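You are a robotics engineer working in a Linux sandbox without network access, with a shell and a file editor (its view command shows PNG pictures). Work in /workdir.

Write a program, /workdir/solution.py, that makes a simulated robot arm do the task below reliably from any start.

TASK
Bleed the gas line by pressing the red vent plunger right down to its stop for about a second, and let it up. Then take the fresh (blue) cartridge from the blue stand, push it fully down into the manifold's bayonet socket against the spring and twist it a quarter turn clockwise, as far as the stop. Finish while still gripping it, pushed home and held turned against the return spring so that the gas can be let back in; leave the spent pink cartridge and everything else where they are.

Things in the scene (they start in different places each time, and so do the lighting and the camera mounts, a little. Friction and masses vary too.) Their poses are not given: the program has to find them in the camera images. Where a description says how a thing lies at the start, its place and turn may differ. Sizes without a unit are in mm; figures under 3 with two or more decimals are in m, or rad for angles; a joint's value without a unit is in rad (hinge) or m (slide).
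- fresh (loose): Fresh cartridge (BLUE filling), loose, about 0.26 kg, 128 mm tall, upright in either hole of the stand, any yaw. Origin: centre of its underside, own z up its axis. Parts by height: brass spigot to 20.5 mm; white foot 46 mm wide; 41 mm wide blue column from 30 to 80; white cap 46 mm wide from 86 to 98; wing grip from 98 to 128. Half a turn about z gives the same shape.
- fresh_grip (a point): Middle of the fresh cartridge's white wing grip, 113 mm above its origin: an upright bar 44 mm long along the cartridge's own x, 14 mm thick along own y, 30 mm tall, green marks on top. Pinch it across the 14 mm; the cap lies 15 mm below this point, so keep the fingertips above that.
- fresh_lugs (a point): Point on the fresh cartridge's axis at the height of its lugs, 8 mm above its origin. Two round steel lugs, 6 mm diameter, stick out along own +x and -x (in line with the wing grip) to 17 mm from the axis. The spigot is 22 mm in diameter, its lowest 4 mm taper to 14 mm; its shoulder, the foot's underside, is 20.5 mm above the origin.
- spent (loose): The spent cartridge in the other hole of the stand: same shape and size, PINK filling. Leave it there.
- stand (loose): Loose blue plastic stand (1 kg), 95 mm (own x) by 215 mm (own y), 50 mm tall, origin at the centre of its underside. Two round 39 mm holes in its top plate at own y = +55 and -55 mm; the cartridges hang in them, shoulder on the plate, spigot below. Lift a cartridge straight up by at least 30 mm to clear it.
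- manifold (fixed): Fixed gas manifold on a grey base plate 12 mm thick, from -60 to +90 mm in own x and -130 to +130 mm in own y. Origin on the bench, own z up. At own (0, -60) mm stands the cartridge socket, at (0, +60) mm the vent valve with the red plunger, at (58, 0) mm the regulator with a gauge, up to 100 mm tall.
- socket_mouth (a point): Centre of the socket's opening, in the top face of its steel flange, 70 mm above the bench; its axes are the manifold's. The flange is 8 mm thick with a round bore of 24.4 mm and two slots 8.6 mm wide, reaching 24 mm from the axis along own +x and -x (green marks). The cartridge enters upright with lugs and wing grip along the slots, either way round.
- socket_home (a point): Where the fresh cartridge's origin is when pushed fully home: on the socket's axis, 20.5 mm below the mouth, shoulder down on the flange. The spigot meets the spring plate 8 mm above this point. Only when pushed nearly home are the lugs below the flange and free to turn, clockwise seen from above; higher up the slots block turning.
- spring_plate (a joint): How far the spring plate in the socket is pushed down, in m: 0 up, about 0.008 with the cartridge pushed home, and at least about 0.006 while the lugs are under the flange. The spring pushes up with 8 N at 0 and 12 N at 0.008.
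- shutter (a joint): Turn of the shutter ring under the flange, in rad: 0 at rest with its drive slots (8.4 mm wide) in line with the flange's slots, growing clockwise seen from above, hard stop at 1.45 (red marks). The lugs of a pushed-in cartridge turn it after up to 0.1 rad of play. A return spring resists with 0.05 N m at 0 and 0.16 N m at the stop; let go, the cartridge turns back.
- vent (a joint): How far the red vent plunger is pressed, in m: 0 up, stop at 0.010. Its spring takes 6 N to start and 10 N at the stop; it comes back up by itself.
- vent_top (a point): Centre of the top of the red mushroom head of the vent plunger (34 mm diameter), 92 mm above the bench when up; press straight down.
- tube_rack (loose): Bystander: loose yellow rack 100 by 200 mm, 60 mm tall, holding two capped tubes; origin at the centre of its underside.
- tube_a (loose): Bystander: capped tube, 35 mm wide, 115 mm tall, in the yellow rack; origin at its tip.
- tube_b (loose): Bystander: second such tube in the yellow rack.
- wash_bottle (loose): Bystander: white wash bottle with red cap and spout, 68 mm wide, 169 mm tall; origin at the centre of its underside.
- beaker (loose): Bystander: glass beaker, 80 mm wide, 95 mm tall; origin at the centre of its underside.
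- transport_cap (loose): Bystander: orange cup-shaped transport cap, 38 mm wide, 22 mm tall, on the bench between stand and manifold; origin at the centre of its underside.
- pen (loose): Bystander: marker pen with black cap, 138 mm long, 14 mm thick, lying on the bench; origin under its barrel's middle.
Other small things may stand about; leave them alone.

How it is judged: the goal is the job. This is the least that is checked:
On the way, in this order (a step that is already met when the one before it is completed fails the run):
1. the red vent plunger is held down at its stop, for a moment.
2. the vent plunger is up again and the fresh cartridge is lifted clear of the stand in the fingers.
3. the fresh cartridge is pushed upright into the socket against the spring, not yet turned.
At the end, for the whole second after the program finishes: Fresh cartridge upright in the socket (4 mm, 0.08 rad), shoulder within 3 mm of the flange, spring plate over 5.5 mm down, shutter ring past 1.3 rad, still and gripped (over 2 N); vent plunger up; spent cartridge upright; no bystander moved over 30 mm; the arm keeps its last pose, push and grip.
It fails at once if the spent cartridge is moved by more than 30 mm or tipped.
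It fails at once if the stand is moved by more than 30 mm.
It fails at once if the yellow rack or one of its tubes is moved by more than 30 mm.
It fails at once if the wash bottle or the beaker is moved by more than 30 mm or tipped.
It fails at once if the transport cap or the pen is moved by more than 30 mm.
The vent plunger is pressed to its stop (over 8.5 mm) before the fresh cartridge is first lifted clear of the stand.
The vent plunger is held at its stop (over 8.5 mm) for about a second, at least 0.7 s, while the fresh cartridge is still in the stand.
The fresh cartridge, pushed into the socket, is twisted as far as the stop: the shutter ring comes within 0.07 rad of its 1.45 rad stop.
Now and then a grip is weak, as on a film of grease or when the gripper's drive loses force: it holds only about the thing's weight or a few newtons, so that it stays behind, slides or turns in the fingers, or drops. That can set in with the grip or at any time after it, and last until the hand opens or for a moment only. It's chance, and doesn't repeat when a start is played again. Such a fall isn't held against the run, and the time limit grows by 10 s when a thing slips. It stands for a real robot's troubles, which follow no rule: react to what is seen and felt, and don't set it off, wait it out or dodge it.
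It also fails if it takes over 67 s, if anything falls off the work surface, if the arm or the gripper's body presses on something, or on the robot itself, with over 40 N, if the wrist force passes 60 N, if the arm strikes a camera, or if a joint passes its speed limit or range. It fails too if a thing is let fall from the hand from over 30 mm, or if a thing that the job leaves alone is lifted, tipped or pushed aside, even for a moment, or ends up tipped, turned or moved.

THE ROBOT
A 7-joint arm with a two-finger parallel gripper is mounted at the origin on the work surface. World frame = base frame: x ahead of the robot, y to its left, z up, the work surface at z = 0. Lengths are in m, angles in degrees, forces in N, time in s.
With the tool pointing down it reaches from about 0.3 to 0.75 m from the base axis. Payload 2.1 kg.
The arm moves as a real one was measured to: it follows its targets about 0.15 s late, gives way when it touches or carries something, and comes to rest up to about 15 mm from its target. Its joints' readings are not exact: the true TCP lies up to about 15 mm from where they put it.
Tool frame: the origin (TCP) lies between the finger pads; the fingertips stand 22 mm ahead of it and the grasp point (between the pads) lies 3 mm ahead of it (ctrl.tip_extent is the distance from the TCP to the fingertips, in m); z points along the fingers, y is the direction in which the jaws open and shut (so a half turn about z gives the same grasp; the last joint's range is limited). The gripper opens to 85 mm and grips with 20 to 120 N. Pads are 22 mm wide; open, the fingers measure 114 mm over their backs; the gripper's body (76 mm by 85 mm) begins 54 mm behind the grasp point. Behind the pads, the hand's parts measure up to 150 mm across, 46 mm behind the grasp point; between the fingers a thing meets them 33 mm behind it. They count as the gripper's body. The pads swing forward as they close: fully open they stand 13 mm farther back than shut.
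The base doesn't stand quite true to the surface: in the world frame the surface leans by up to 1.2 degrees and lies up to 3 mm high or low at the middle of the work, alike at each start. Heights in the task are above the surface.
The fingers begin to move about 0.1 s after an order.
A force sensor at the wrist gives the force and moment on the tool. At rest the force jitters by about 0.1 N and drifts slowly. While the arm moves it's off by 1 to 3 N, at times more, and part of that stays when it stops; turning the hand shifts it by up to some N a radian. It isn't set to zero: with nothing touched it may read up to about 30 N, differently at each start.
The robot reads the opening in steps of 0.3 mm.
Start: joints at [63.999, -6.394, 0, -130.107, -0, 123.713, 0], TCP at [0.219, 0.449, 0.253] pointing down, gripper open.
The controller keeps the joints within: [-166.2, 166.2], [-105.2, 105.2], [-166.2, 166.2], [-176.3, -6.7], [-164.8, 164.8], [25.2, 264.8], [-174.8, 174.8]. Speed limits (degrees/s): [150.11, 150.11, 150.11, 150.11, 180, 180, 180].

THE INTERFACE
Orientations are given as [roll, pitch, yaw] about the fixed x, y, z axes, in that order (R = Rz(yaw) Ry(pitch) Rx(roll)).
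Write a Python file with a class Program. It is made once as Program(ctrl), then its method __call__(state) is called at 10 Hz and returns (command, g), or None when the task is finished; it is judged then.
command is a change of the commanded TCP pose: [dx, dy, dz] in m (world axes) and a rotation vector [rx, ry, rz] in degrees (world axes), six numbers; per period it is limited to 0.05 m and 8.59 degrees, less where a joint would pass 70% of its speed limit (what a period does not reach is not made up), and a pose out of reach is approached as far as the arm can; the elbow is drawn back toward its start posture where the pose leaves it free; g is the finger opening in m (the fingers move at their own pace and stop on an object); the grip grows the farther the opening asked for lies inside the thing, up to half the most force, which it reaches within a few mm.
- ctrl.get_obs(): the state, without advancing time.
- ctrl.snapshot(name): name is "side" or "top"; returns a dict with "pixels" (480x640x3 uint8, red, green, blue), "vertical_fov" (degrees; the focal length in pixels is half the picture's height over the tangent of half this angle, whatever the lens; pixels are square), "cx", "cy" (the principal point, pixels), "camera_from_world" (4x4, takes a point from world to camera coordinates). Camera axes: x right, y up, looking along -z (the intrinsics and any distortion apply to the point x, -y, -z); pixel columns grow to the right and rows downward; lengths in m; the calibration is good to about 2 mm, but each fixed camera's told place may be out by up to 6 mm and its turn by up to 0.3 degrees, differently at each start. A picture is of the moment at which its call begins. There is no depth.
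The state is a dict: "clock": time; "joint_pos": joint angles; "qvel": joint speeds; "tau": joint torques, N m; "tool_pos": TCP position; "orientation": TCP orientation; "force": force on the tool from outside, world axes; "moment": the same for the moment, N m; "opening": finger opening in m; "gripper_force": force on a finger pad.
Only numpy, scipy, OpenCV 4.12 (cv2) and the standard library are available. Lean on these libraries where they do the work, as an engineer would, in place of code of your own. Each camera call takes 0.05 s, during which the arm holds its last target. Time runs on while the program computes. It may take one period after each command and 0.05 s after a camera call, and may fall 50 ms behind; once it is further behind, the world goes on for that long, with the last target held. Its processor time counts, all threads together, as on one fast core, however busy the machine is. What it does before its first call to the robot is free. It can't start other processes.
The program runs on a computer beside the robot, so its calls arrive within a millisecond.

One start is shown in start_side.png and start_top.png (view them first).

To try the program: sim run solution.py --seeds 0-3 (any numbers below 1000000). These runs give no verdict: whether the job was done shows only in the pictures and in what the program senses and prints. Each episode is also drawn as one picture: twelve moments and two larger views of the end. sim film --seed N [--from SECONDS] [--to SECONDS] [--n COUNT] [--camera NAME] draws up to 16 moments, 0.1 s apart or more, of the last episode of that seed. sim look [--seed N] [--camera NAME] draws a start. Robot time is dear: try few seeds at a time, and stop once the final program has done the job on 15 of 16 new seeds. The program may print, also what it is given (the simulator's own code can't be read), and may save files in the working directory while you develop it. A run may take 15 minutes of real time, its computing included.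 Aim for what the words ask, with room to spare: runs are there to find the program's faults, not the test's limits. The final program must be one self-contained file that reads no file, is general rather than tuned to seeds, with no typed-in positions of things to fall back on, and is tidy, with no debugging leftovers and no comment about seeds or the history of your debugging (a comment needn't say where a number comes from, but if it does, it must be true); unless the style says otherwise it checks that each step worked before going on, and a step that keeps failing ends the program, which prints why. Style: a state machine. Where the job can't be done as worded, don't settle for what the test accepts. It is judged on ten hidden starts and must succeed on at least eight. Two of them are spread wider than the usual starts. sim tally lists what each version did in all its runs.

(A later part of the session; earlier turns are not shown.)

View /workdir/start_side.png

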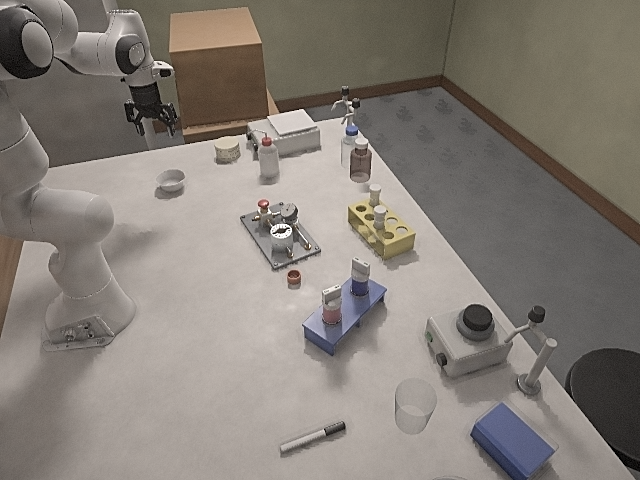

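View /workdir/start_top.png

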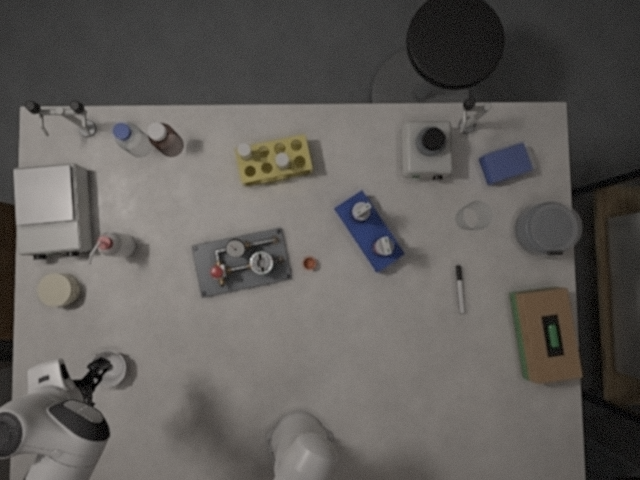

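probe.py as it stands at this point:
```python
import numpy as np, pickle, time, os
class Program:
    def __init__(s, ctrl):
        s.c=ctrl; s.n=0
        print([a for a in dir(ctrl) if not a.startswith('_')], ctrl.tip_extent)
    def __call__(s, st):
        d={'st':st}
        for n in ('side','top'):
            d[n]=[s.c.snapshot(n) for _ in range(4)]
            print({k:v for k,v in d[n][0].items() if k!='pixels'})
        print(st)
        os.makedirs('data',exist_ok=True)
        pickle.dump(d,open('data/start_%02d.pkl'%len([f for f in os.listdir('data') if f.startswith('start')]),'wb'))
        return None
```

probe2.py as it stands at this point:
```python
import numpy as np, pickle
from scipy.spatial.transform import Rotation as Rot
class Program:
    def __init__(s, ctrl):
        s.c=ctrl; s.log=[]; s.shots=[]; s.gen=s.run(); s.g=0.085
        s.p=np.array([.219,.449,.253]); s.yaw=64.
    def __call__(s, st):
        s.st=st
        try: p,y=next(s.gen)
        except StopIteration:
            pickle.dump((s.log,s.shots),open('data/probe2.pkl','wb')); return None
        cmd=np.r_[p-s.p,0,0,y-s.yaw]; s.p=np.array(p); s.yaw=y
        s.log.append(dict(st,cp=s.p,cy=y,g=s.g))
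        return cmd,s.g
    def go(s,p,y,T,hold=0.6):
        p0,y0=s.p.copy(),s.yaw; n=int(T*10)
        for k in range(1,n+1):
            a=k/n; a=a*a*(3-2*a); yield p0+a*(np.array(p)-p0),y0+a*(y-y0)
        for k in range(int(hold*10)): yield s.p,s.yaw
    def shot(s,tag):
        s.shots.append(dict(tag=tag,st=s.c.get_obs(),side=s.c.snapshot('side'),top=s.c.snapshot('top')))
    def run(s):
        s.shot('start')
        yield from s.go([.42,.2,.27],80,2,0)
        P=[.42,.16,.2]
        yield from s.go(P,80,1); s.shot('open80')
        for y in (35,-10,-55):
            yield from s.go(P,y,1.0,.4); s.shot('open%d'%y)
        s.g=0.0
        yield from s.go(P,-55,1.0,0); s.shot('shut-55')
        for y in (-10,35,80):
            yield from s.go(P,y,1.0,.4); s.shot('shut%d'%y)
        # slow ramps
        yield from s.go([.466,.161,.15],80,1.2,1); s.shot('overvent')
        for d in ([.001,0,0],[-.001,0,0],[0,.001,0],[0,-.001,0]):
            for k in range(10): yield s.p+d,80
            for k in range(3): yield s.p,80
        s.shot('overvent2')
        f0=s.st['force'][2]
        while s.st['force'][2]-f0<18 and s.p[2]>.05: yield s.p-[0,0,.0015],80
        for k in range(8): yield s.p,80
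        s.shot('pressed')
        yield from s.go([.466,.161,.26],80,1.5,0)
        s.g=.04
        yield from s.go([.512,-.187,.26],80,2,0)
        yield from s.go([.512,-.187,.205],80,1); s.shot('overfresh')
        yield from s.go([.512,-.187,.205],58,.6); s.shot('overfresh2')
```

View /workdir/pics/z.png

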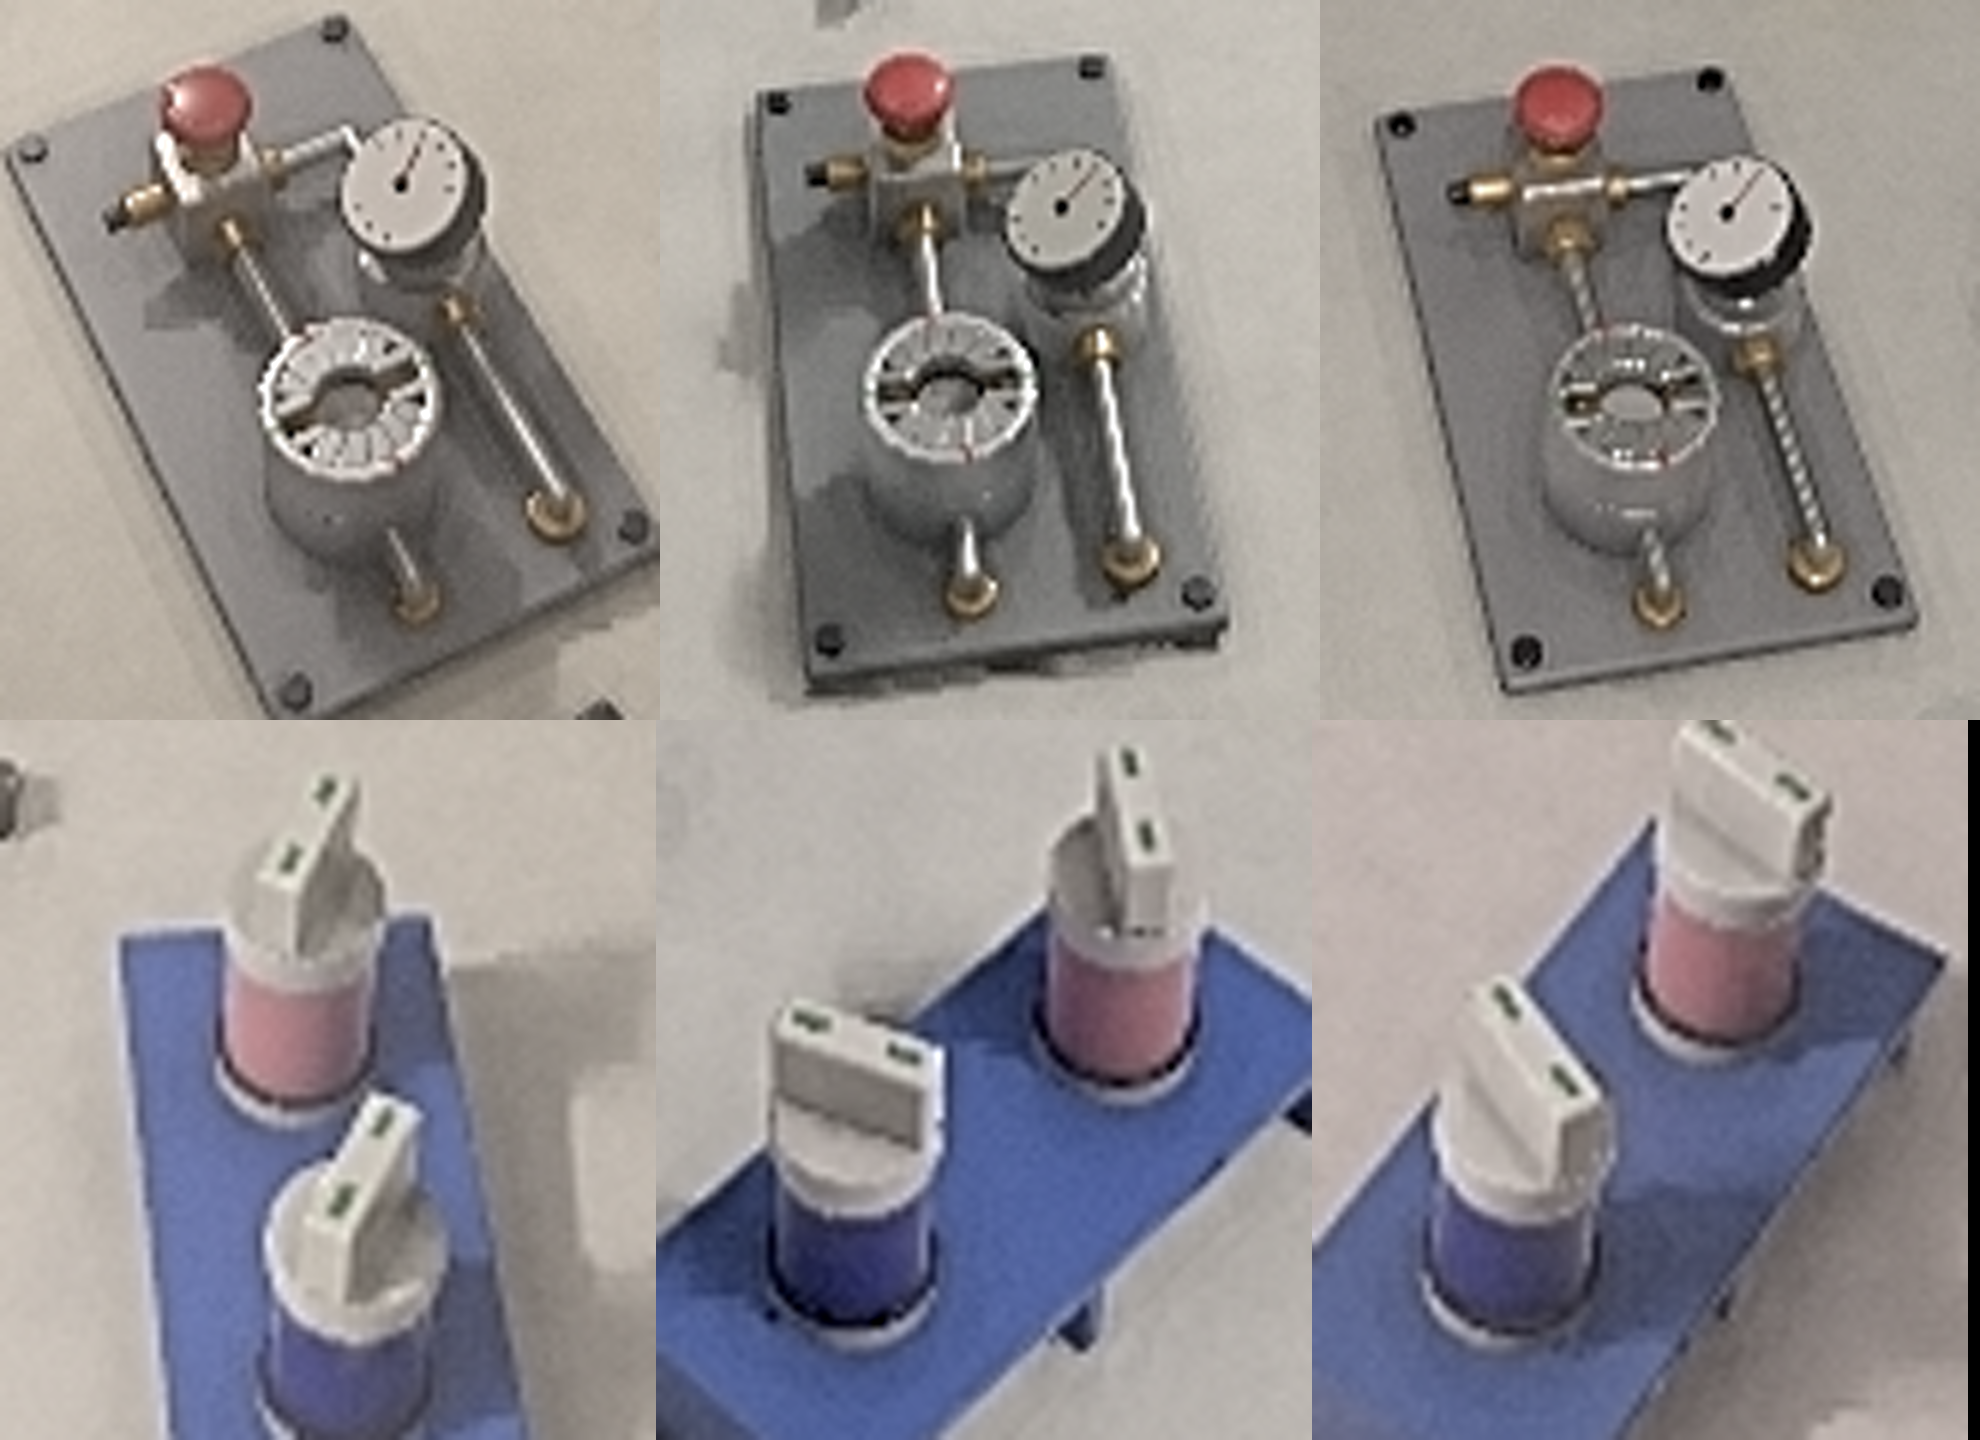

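```bash
cd /workdir; cat > vis.py <<'E'
import cv2
import numpy as np
from scipy.spatial.transform import Rotation

cv2.setNumThreads(1)
MM = 1e-3
UP = np.array([0.0, 0.0, 1.0])

# ---------------------------------------------------------------- shapes
# A model is a list of convex solids (outline below, outline on top, colour of the
# sides, colour of the top). Sizes are in mm, colours relative to the bench's.

WHITE, BLACK, STEEL = (1.05, 1.05, 1.05), (0.15, 0.15, 0.15), (0.7, 0.7, 0.7)
BRASS, RED, GREEN = (0.8, 0.6, 0.35), (0.95, 0.35, 0.35), (0.3, 0.45, 0.3)
BLUE_FILL, PINK_FILL = (0.22, 0.23, 0.55), (0.9, 0.6, 0.62)


def prism(below, z0, z1, side, top=None, above=None):
    above = below if above is None else above
    return (np.c_[below, np.full(len(below), z0)] * MM,
            np.c_[above, np.full(len(above), z1)] * MM, side, top or side)


def circle(x, y, r):
    a = np.linspace(0, 2 * np.pi, 24, endpoint=False)
    return np.c_[x + r * np.cos(a), y + r * np.sin(a)]


def rect(x, y, half_x, half_y):
    return np.array([x, y]) + np.array([[-1, -1], [1, -1], [1, 1], [-1, 1]]) * [half_x, half_y]


def turn(yaw):
    return Rotation.from_euler("z", yaw, degrees=True)


def placed(model, pos, rot):
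    m = rot.as_matrix().T
    return [(a @ m + pos, b @ m + pos, side, top) for a, b, side, top in model]


def wing_marks():
    return [prism(rect(x, 0, 5, 2), 128, 128.3, GREEN) for x in (-13, 13)]


def cartridge_body(filling):
    return [prism(circle(0, 0, 23), 20.5, 27, (0.85, 0.85, 0.85)),
            prism(circle(0, 0, 22), 27, 30, BLACK),
            prism(circle(0, 0, 20), 30, 84, filling),
            prism(circle(0, 0, 23), 86, 98, (0.95, 0.95, 0.95), (1.0, 1.0, 1.0))]


def spigot():
    return [prism(circle(0, 0, 7), 0, 4, BRASS, above=circle(0, 0, 11)),
            prism(circle(0, 0, 11), 4, 20.5, BRASS)]


def stand_model():
    """With the fresh cartridge in the hole at own +y."""
    top, side = (0.35, 0.43, 0.8), (0.22, 0.27, 0.5)
    parts = [prism(rect(0, 0, 47.5, 107.5), 44, 50, side, top)]
    for y, filling in ((55, BLUE_FILL), (-55, PINK_FILL)):
        parts += placed(cartridge_body(filling), np.array([0, y, 29.5]) * MM, turn(0))
    return parts


def socket_model():
    dark = (0.25, 0.25, 0.25)
    return [prism(circle(0, -60, 31), 12, 70, (0.6, 0.6, 0.6), (0.95, 0.95, 0.95)),
            prism(rect(0, -60, 24, 4.3), 70, 70.1, dark),
            prism(circle(0, -60, 12.2), 70, 70.2, (0.5, 0.5, 0.5))]


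def manifold_model():
    parts = [prism(rect(15, 0, 75, 130), 0, 12, (0.42, 0.42, 0.43), (0.55, 0.56, 0.57))]
    parts += [prism(circle(x, y, 5.5), 12, 15, BLACK) for x in (-50, 80) for y in (-120, 120)]
    parts += socket_model()
    parts += [prism(rect(0, 60, 16, 16), 12, 56, STEEL),
              prism(circle(0, 60, 17), 84, 88, RED),
              prism(circle(0, 60, 17), 88, 92, RED, above=circle(0, 60, 9))]
    gauge = [prism(circle(0, 0, 23), -16, 0, BLACK, WHITE)]
    return parts + placed(gauge, np.array([50, 0, 86]) * MM, Rotation.from_euler("y", -35, degrees=True))


def shut_hand_model():
    """The shut gripper, pointing down, about the TCP."""
    def link(y0, z0, y1, z1, half_x, half_t):
        return prism(rect(0, y0, half_x, half_t), z0, z1, BLACK, above=rect(0, y1, half_x, half_t))
    parts = [prism(circle(0, 0, 37.5), 85, 135, BLACK), prism(rect(0, 0, 17, 30), 55, 85, BLACK)]
    for s in (-1, 1):
        parts += [link(s * 7, -22, s * 8, 16, 11, 7),
                  link(s * 10, 16, s * 22, 30, 8, 8),
                  link(s * 9, 20, s * 13, 80, 19, 5),
                  link(s * 24, 26, s * 57, 66, 13, 7),
                  link(s * 55, 63, s * 30, 88, 8, 8)]
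    return parts


# ---------------------------------------------------------------- vision

OPPONENT = np.array([[1 / 3, 1 / 3, 1 / 3], [1, -1, 0], [-0.5, -0.5, 1]], np.float32)


def edges(image, blur):
    """Brightness and colour gradients, with the strong ones levelled off."""
    smooth = cv2.GaussianBlur(cv2.transform(image, OPPONENT), (0, 0), blur)
    gx = cv2.Sobel(smooth, cv2.CV_32F, 1, 0, scale=1 / 8)
    gy = cv2.Sobel(smooth, cv2.CV_32F, 0, 1, scale=1 / 8)
    size = np.sqrt((gx * gx + gy * gy).sum(2, keepdims=True) + (0.08 / blur) ** 2)
    return gx / size, gy / size


def vertex(a, b, c):
    """Where the parabola through three evenly spaced values peaks, from the middle one."""
    return 0.5 * (a - c) / min(a - 2 * b + c, -1e-9)


class View:
    """A camera picture in which models are found by drawing them and matching edges."""

    def __init__(self, shots, shrink=1, blur=1.0):
        shot = shots[0]
        image = np.mean([s["pixels"] for s in shots], 0, dtype=np.float32)
        h, w = image.shape[:2]
        bench = np.median(image[h // 3:-h // 6:4, w // 4:-w // 3:4], (0, 1))
        self.image = cv2.resize(image / bench, (w // shrink, h // shrink), interpolation=cv2.INTER_AREA)
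        self.blur = blur
        self.gx, self.gy = edges(self.image, blur)
        self.focal = h / 2 / np.tan(np.radians(shot["vertical_fov"]) / 2) / shrink
        self.centre = (np.array([shot["cx"], shot["cy"]]) + 0.5) / shrink - 0.5
        pose = np.asarray(shot["camera_from_world"])
        self.rot = np.diag([1, -1, -1]) @ pose[:3, :3]
        self.eye = -pose[:3, :3].T @ pose[:3, 3]

    def project(self, points):
        p = (points - self.eye) @ self.rot.T
        return self.centre + self.focal * p[..., :2] / p[..., 2:]

    def at_height(self, pixel, z):
        ray = np.r_[(pixel - self.centre) / self.focal, 1] @ self.rot
        return self.eye + ray * (z - self.eye[2]) / ray[2]

    def draw(self, parts, fine=4):
        """The solids on a plain bench, and the pixel of the drawing's corner."""
        parts = sorted(parts, key=lambda part: part[0][:, 2].mean())
        outlines = [self.project(np.vstack(part[:2])) for part in parts]
        every = np.vstack(outlines)
        corner = np.floor(every.min(0)).astype(int) - 4
        w, h = np.ceil(every.max(0)).astype(int) + 5 - corner
        canvas = np.full((h * fine, w * fine, 3), 200, np.uint8)
        for outline, (_, _, side, top) in zip(outlines, parts):
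            points = np.round(((outline - corner + 0.5) * fine - 0.5) * 16).astype(np.int32)
            for face, colour in ((points, side), (points[len(points) // 2:], top)):
                cv2.fillConvexPoly(canvas, cv2.convexHull(face), [200 * c for c in colour], shift=4)
        small = cv2.resize(canvas, (int(w), int(h)), interpolation=cv2.INTER_AREA)
        return small.astype(np.float32) / 200, corner

    def match(self, parts, reach):
        """Score and pixel shift of the solids' best match within reach pixels."""
        drawing, corner = self.draw(parts)
        tx, ty = edges(drawing, self.blur)
        h, w = drawing.shape[:2]
        shift = np.float32([[1, 0, reach - corner[0]], [0, 1, reach - corner[1]]])
        score = sum(cv2.matchTemplate(
            cv2.warpAffine(g, shift, (w + 2 * reach, h + 2 * reach), flags=cv2.INTER_NEAREST), t, cv2.TM_CCORR)
            for g, t in ((self.gx, tx), (self.gy, ty))) / float((tx * tx + ty * ty).sum())
        v, u = np.add(np.unravel_index(score[1:-1, 1:-1].argmax(), (2 * reach - 1,) * 2), 1)
        fraction = np.clip([vertex(*score[v, u - 1:u + 2]), vertex(*score[v - 1:v + 2, u])], -1, 1)
        return float(score[v, u]), np.array([u, v]) - reach + fraction

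    def find(self, model, pos, rots, reach):
        """Best (score, position at the same height, index) among the given turns of a model."""
        found = [self.match(placed(model, pos, rot), reach) for rot in rots]
        scores = [f[0] for f in found]
        i = int(np.argmax(scores))
        index = i + (vertex(*scores[i - 1:i + 2]) if 0 < i < len(rots) - 1 else 0)
        return scores[i], self.at_height(self.project(pos) + found[i][1], pos[2]), index

    def find_yaw(self, model, pos, yaws, reach):
        score, pos, index = self.find(model, pos, [turn(y) for y in yaws], reach)
        return score, pos, float(np.interp(index, range(len(yaws)), yaws))

    def refine(self, model, pos, rot, reach):
        pos = self.find(model, pos, [rot], reach)[1]
        return self.find(model, pos, [rot], 2)[:2]


def survey(coarse, top, side, model):
    """Score, position (as the side camera has it) and yaw of a thing standing on the bench."""
    middle = coarse.at_height(coarse.centre, 0)
    _, pos, yaw = coarse.find_yaw(model, middle, np.arange(0, 180, 7.5), 80)
    _, pos, yaw = top.find_yaw(model, pos, yaw + np.arange(-9, 10, 3), 10)
    fits = []
    for start in (yaw, yaw + 180):
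        top_score, top_pos, top_yaw = top.find_yaw(model, pos, start + np.arange(-3, 3.1, 1.5), 5)
        score, side_pos = side.refine(model, top_pos, turn(top_yaw), SIDE_REACH)
        fits.append((score + top_score, side_pos, top_yaw, top_pos, score, top_score))
    print('  alt',[round(f[0],2) for f in fits],end='')
    return max(fits, key=lambda fit: fit[0])
SIDE_REACH=14
E
cat > tv.py <<'E'
import vis,pickle,time,sys
from vis import *
np.set_printoptions(precision=4,suppress=True)
def overlay(view,parts,k=6,pad=6):
    d,c=view.draw(parts); h,w=d.shape[:2]; c=c-pad; h+=2*pad; w+=2*pad
    im=cv2.warpAffine(view.image,np.float32([[1,0,-c[0]],[0,1,-c[1]]]),(w,h))
    big=np.clip(cv2.resize(im,None,fx=k,fy=k,interpolation=cv2.INTER_CUBIC)*190,0,255).astype(np.uint8)
    o=big.copy()
    for a,b,_,_ in parts:
        p=((view.project(np.vstack([a,b]))-c+.5)*k-.5)
        for q in (p,p[len(a):]):
            cv2.polylines(o,[cv2.convexHull(np.round(q*16).astype(np.int32))],True,(0,255,0),1,cv2.LINE_AA,4)
    return cv2.addWeighted(o,.55,big,.45,0)
def tile(ims,n):
    H=max(i.shape[0] for i in ims);W=max(i.shape[1] for i in ims)
    ims=[np.pad(i,((0,H-i.shape[0]),(0,W-i.shape[1]),(0,0))) for i in ims]
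    while len(ims)%n: ims.append(ims[0]*0)
    return np.vstack([np.hstack(ims[i:i+n]) for i in range(0,len(ims),n)])[...,::-1]
if __name__=='__main__':
    ims=[]
    for i in (0,1):
        d=pickle.load(open('data/start_%02d.pkl'%i,'rb'))
        t=time.process_time()
        co,top,side=View(d['top'],2),View(d['top']),View(d['side'])
        for m in (manifold_model(),stand_model()):
            r=survey(co,top,side,m); print(r,time.process_time()-t)
            ims+=[overlay(side,placed(m,r[1],turn(r[2])),5),overlay(top,placed(m,r[3],turn(r[2])),5)]
    cv2.imwrite('pics/o.png',tile(ims,4))
    log,shots=pickle.load(open('data/probe2.pkl','rb'))
    ims=[]
    for s in shots[5:12]:
        v=View([s['side']]); st=s['st']
        R=Rotation.from_euler('xyz',st['orientation'],degrees=True)*Rotation.from_euler('x',180,degrees=True)
        sc,p=v.refine(shut_hand_model(),st['tool_pos'],R,14); print(s['tag'],sc,(p-st['tool_pos'])*1e3)
        ims.append(overlay(v,placed(shut_hand_model(),p,R),7))
    cv2.imwrite('pics/o2.png',tile(ims,4))
E
python3 tv.py
```

View /workdir/pics/o.png

View /workdir/pics/o2.png

```text
  alt [1.51, 0.56](1.5119822025299072, array([ 0.564 , -0.3089,  0.    ]), 17.977282725136195, array([ 0.5602, -0.2939,  0.    ]), 0.7473373413085938, 0.7646448612213135) 0.43834259
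  alt [1.01, 1.22](1.224513828754425, array([ 0.5414,  0.3193, -0.    ]), 249.10943994785896, array([0.5364, 0.3345, 0.    ]), 0.5085737109184265, 0.7159401178359985) 0.7714817299999999
  alt [0.67, 0.75](0.7474245131015778, array([0.4428, 0.1009, 0.    ]), 343.72348621556534, array([0.4672, 0.0941, 0.    ]), 0.6038808822631836, 0.14354363083839417) 0.40938532000000016
  alt [1.22, 1.34](1.340492069721222, array([ 0.4568, -0.2073,  0.    ]), 291.28563248410507, array([ 0.4624, -0.2069,  0.    ]), 0.5189964771270752, 0.8214955925941467) 0.7520165400000001
shut-55 0.4924631118774414 [-2.981   3.5503 -0.    ]
shut-10 0.4328811764717102 [-4.981   3.5782 -0.    ]
shut35 0.5477251410484314 [-4.1799  2.4224  0.    ]
shut80 0.6291581392288208 [-4.5968  1.5602  0.    ]
overvent 0.6472436189651489 [-5.4391  1.0946  0.    ]
overvent2 0.6499558091163635 [-5.3189  1.3809  0.    ]
pressed 0.6273332834243774 [-5.4005  0.6773  0.    ]
```

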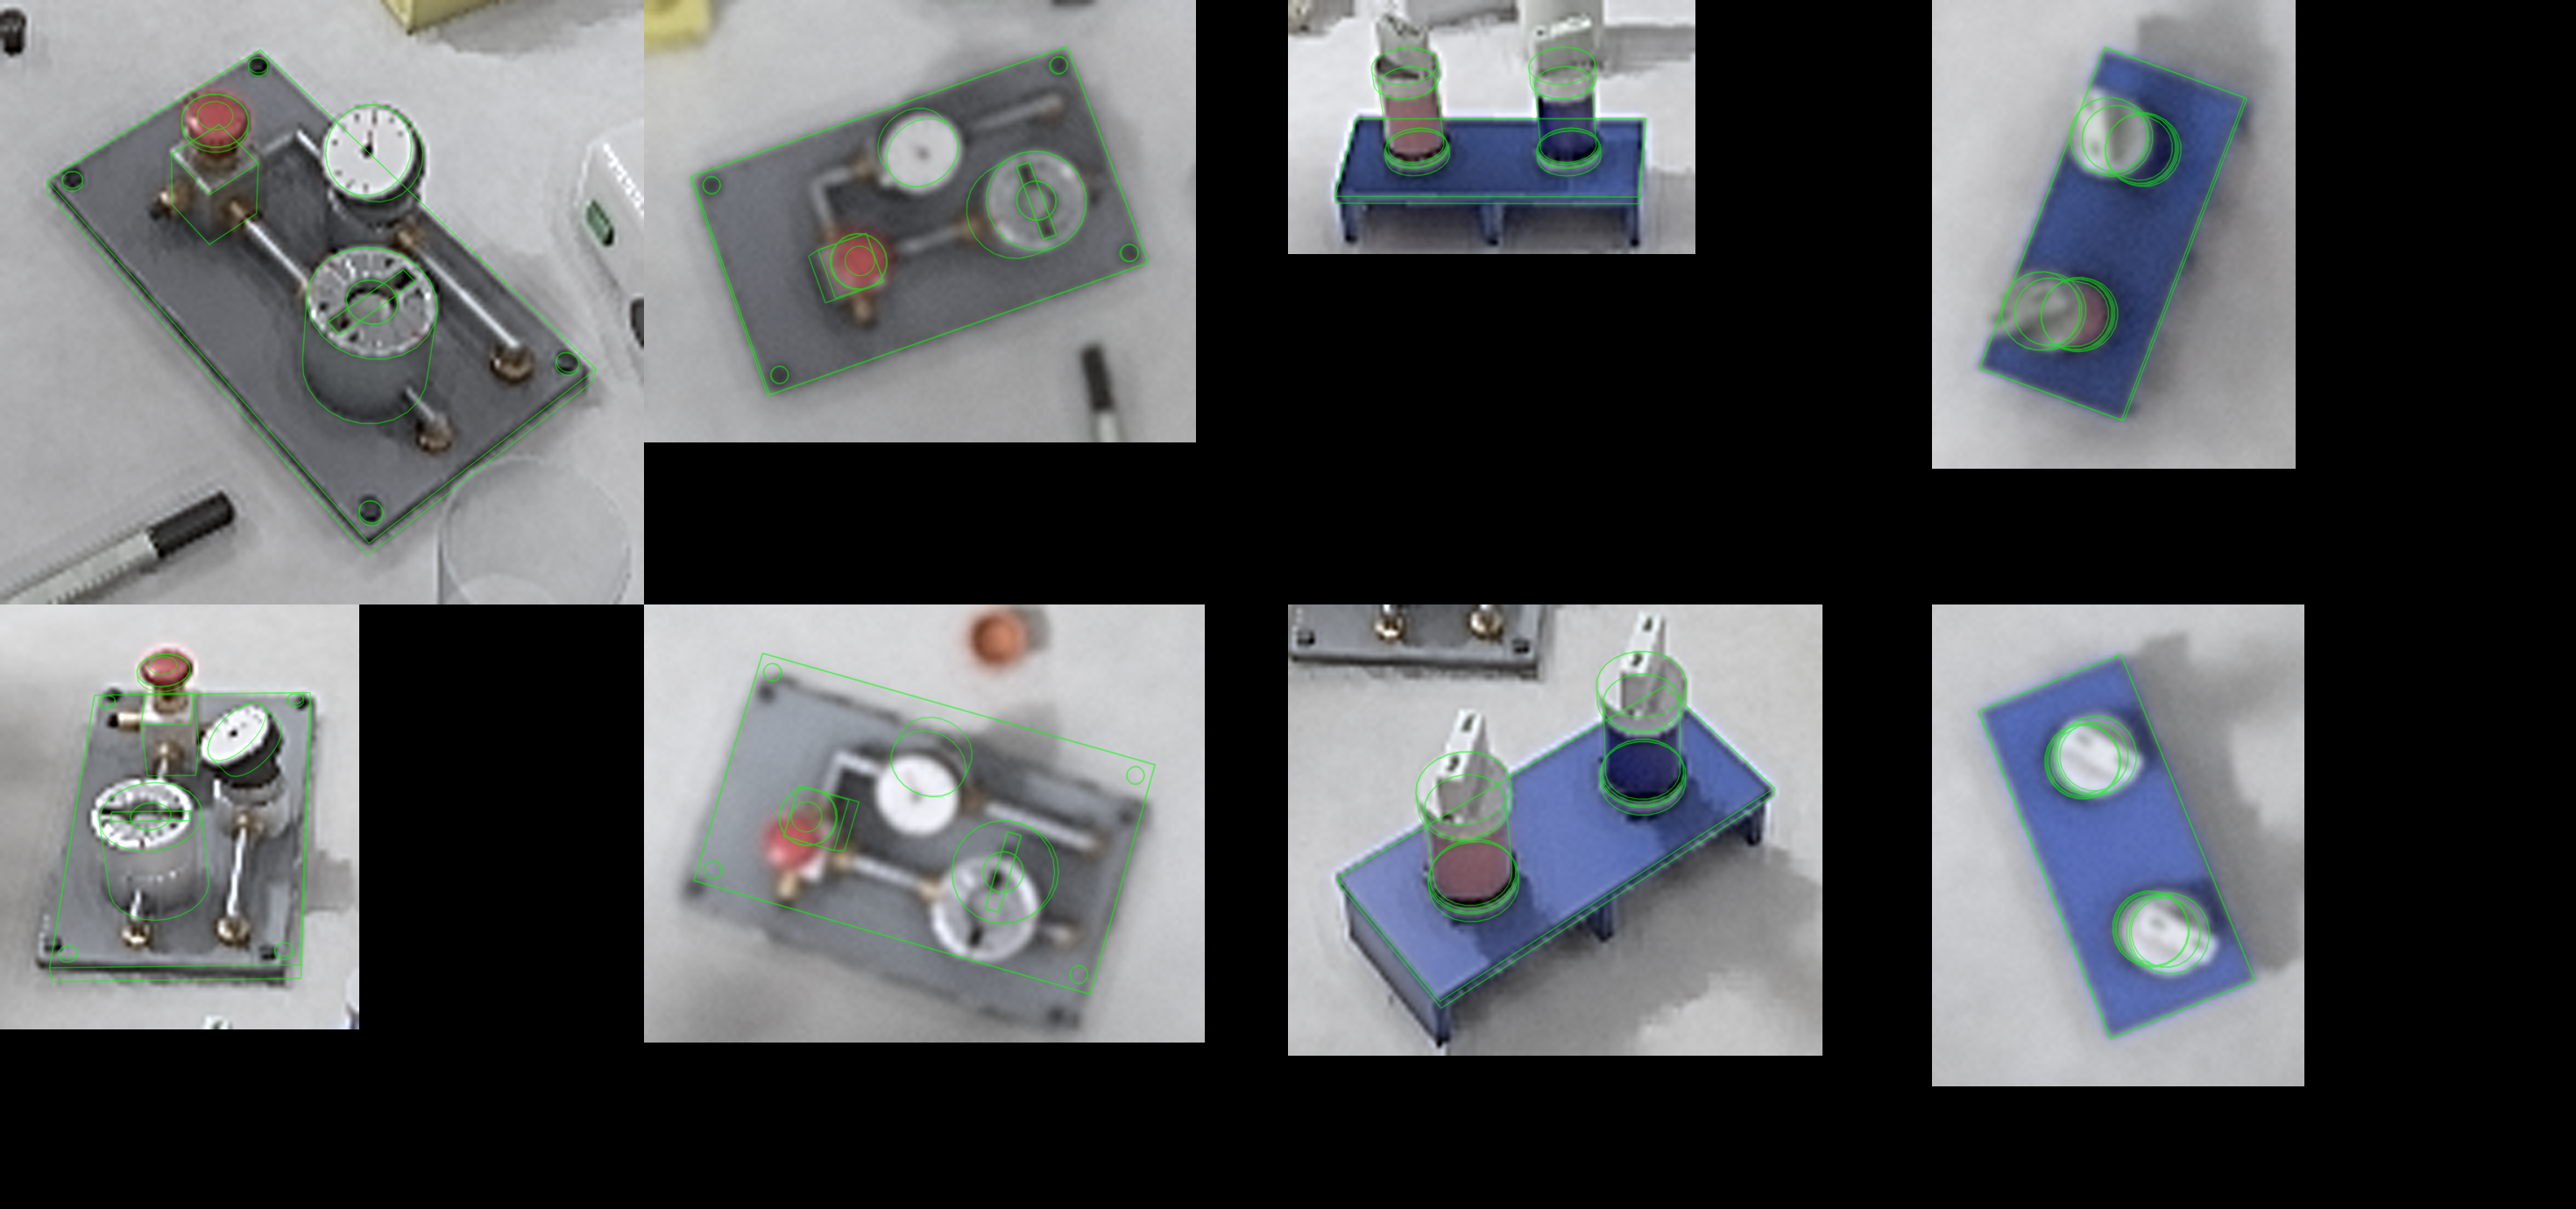

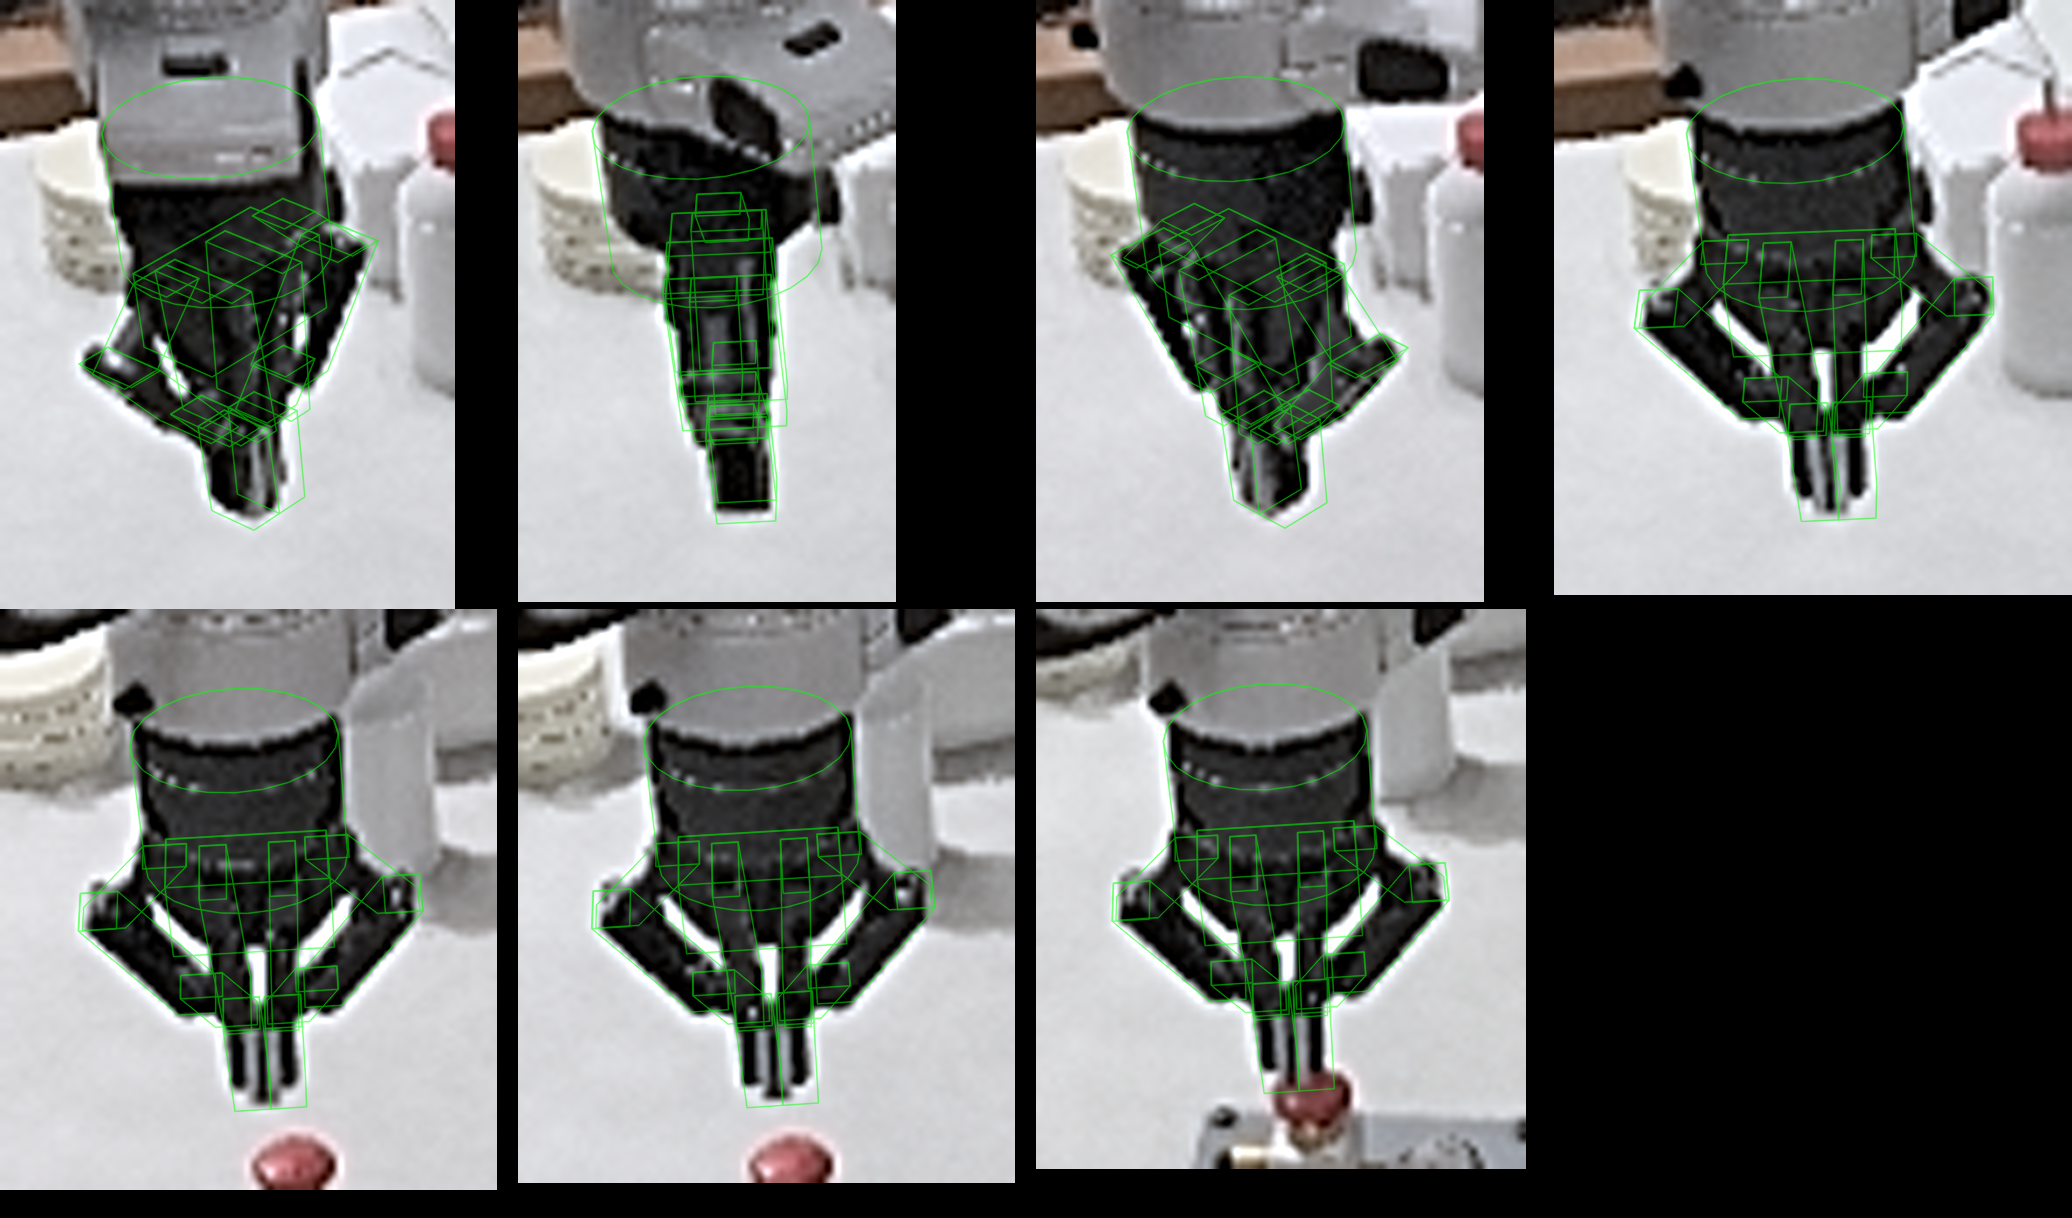

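```bash
cd /workdir; cat > fithand.py <<'E'
from vis import *; from tv import overlay,tile
import pickle,glob,sys
from scipy.optimize import minimize
np.set_printoptions(precision=1,suppress=True,linewidth=200)
log,shots=pickle.load(open('data/probe2.pkl','rb'))
S=[(View([s['side']]),s['st']) for s in shots[7:11]]
def model(p):
    def link(y0, z0, y1, z1, half_x, t0,t1,c=BLACK):
        return prism(rect(0, y0, half_x, t0), z0, z1, c, above=rect(0, y1, half_x, t1))
    parts=[prism(circle(0,0,37),p[0],p[1],BLACK),link(0,p[2],0,p[0],15,p[3],p[4]),prism(circle(0,0,43),p[1],p[1]+15,(.8,.8,.8))]
    parts+=[link(0,-22,0,16,11,p[5],p[6])]
    for s in (-1,1):
        parts+=[link(s*p[7],p[8],s*p[9],p[10],8,p[11],p[12]),link(s*p[13],25,s*p[14],75,p[27],p[15],p[15]),
          link(s*p[16],p[17],s*p[18],p[19],p[28],p[20],p[21]),link(s*p[22],p[23],s*p[24],p[25],8,p[26],p[26])]
    return parts
p=np.array([90,150,58,18,32, 11,14, 9,16,20,30,7,9, 9,13,5, 23,27,56,68,7,7, 54,65,30,88,8, 15,11.])
def H(st): return Rotation.from_euler('xyz',st['orientation'],degrees=True)*Rotation.from_euler('x',180,degrees=True)
poses=[[st['tool_pos']+[-.005,.001,0],H(st)] for v,st in S]
def sc(v,parts):
    d,c=v.draw(parts); tx,ty=edges(d,1.0); h,w=d.shape[:2]
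    return ((v.gx[c[1]:c[1]+h,c[0]:c[0]+w]*tx).sum()+(v.gy[c[1]:c[1]+h,c[0]:c[0]+w]*ty).sum())/np.sqrt((tx*tx+ty*ty).sum())
for it in range(5):
    for k,(v,st) in enumerate(S):
        tl=np.arange(-4,4.1,1)
        s,pos,i=v.find(model(p),poses[k][0],[Rotation.from_euler('y',t,degrees=True)*H(st) for t in tl],4)
        t=np.interp(i,range(9),tl); R=Rotation.from_euler('y',t,degrees=True)*H(st)
        s,pos=v.refine(model(p),pos,R,2); poses[k]=[pos,R]; print(round(s,2),t.round(1),(pos-st['tool_pos'])*1e3,end=' | ')
    f=lambda p,dz:sum(sc(v,placed(model(p),q+[0,0,dz],R)) for (v,_),(q,R) in zip(S,poses))
    best=f(p,0)
    zi=[0,1,2,8,10,17,19,23,25]
    for step in (2,1):
        for j in range(len(p)+1):
            for sg in (1,-1):
                q=p.copy(); dz=0
                if j<len(p): q[j]+=sg*step
                else: q[zi]-=sg*step; dz=sg*step*1e-3
                b=f(q,dz)
                if b>best+.01:
                    best,p=b,q
                    for po in poses: po[0]=po[0]+[0,0,dz]
    print(best)
print(list(p.astype(int).tolist()))
cv2.imwrite('pics/o2.png',tile([overlay(v,placed(model(p),*po),7) for (v,_),po in zip(S,poses)],4))
E
python3 fithand.py
```

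View /workdir/pics/o2.png

```text
0.58 2.3 [-6.8  6.5  0. ] | 0.64 1.0 [-6.1 -2.   0. ] | 0.67 1.9 [-8.  -2.1  0. ] | 0.67 2.0 [-8.  -1.6  0. ] | 84.59493
0.68 2.1 [-6.3  4.7  2. ] | 0.76 1.1 [-5.7  0.5  2. ] | 0.78 1.9 [-7.6 -0.1  2. ] | 0.77 1.9 [-7.6  0.2  2. ] | 89.766815
0.69 2.0 [-6.4  3.4  2. ] | 0.81 1.2 [-5.6  1.4  2. ] | 0.82 1.7 [-7.2  0.9  2. ] | 0.82 1.8 [-7.3  1.2  2. ] | 90.684784
0.68 1.9 [-6.6  2.5  1. ] | 0.81 1.1 [-5.6  1.3  1. ] | 0.83 1.6 [-7.2  0.8  1. ] | 0.82 1.7 [-7.3  1.2  1. ] | 90.75407
0.68 2.0 [-6.6  2.4  1. ] | 0.81 1.1 [-5.7  1.2  1. ] | 0.83 1.6 [-7.1  0.7  1. ] | 0.82 1.6 [-7.2  1.2  1. ] | 90.76353
[84, 156, 57, 20, 40, 7, 15, 8, 18, 20, 26, 4, 9, 9, 13, 5, 24, 23, 53, 63, 5, 7, 48, 62, 30, 86, 5, 13, 12]
```

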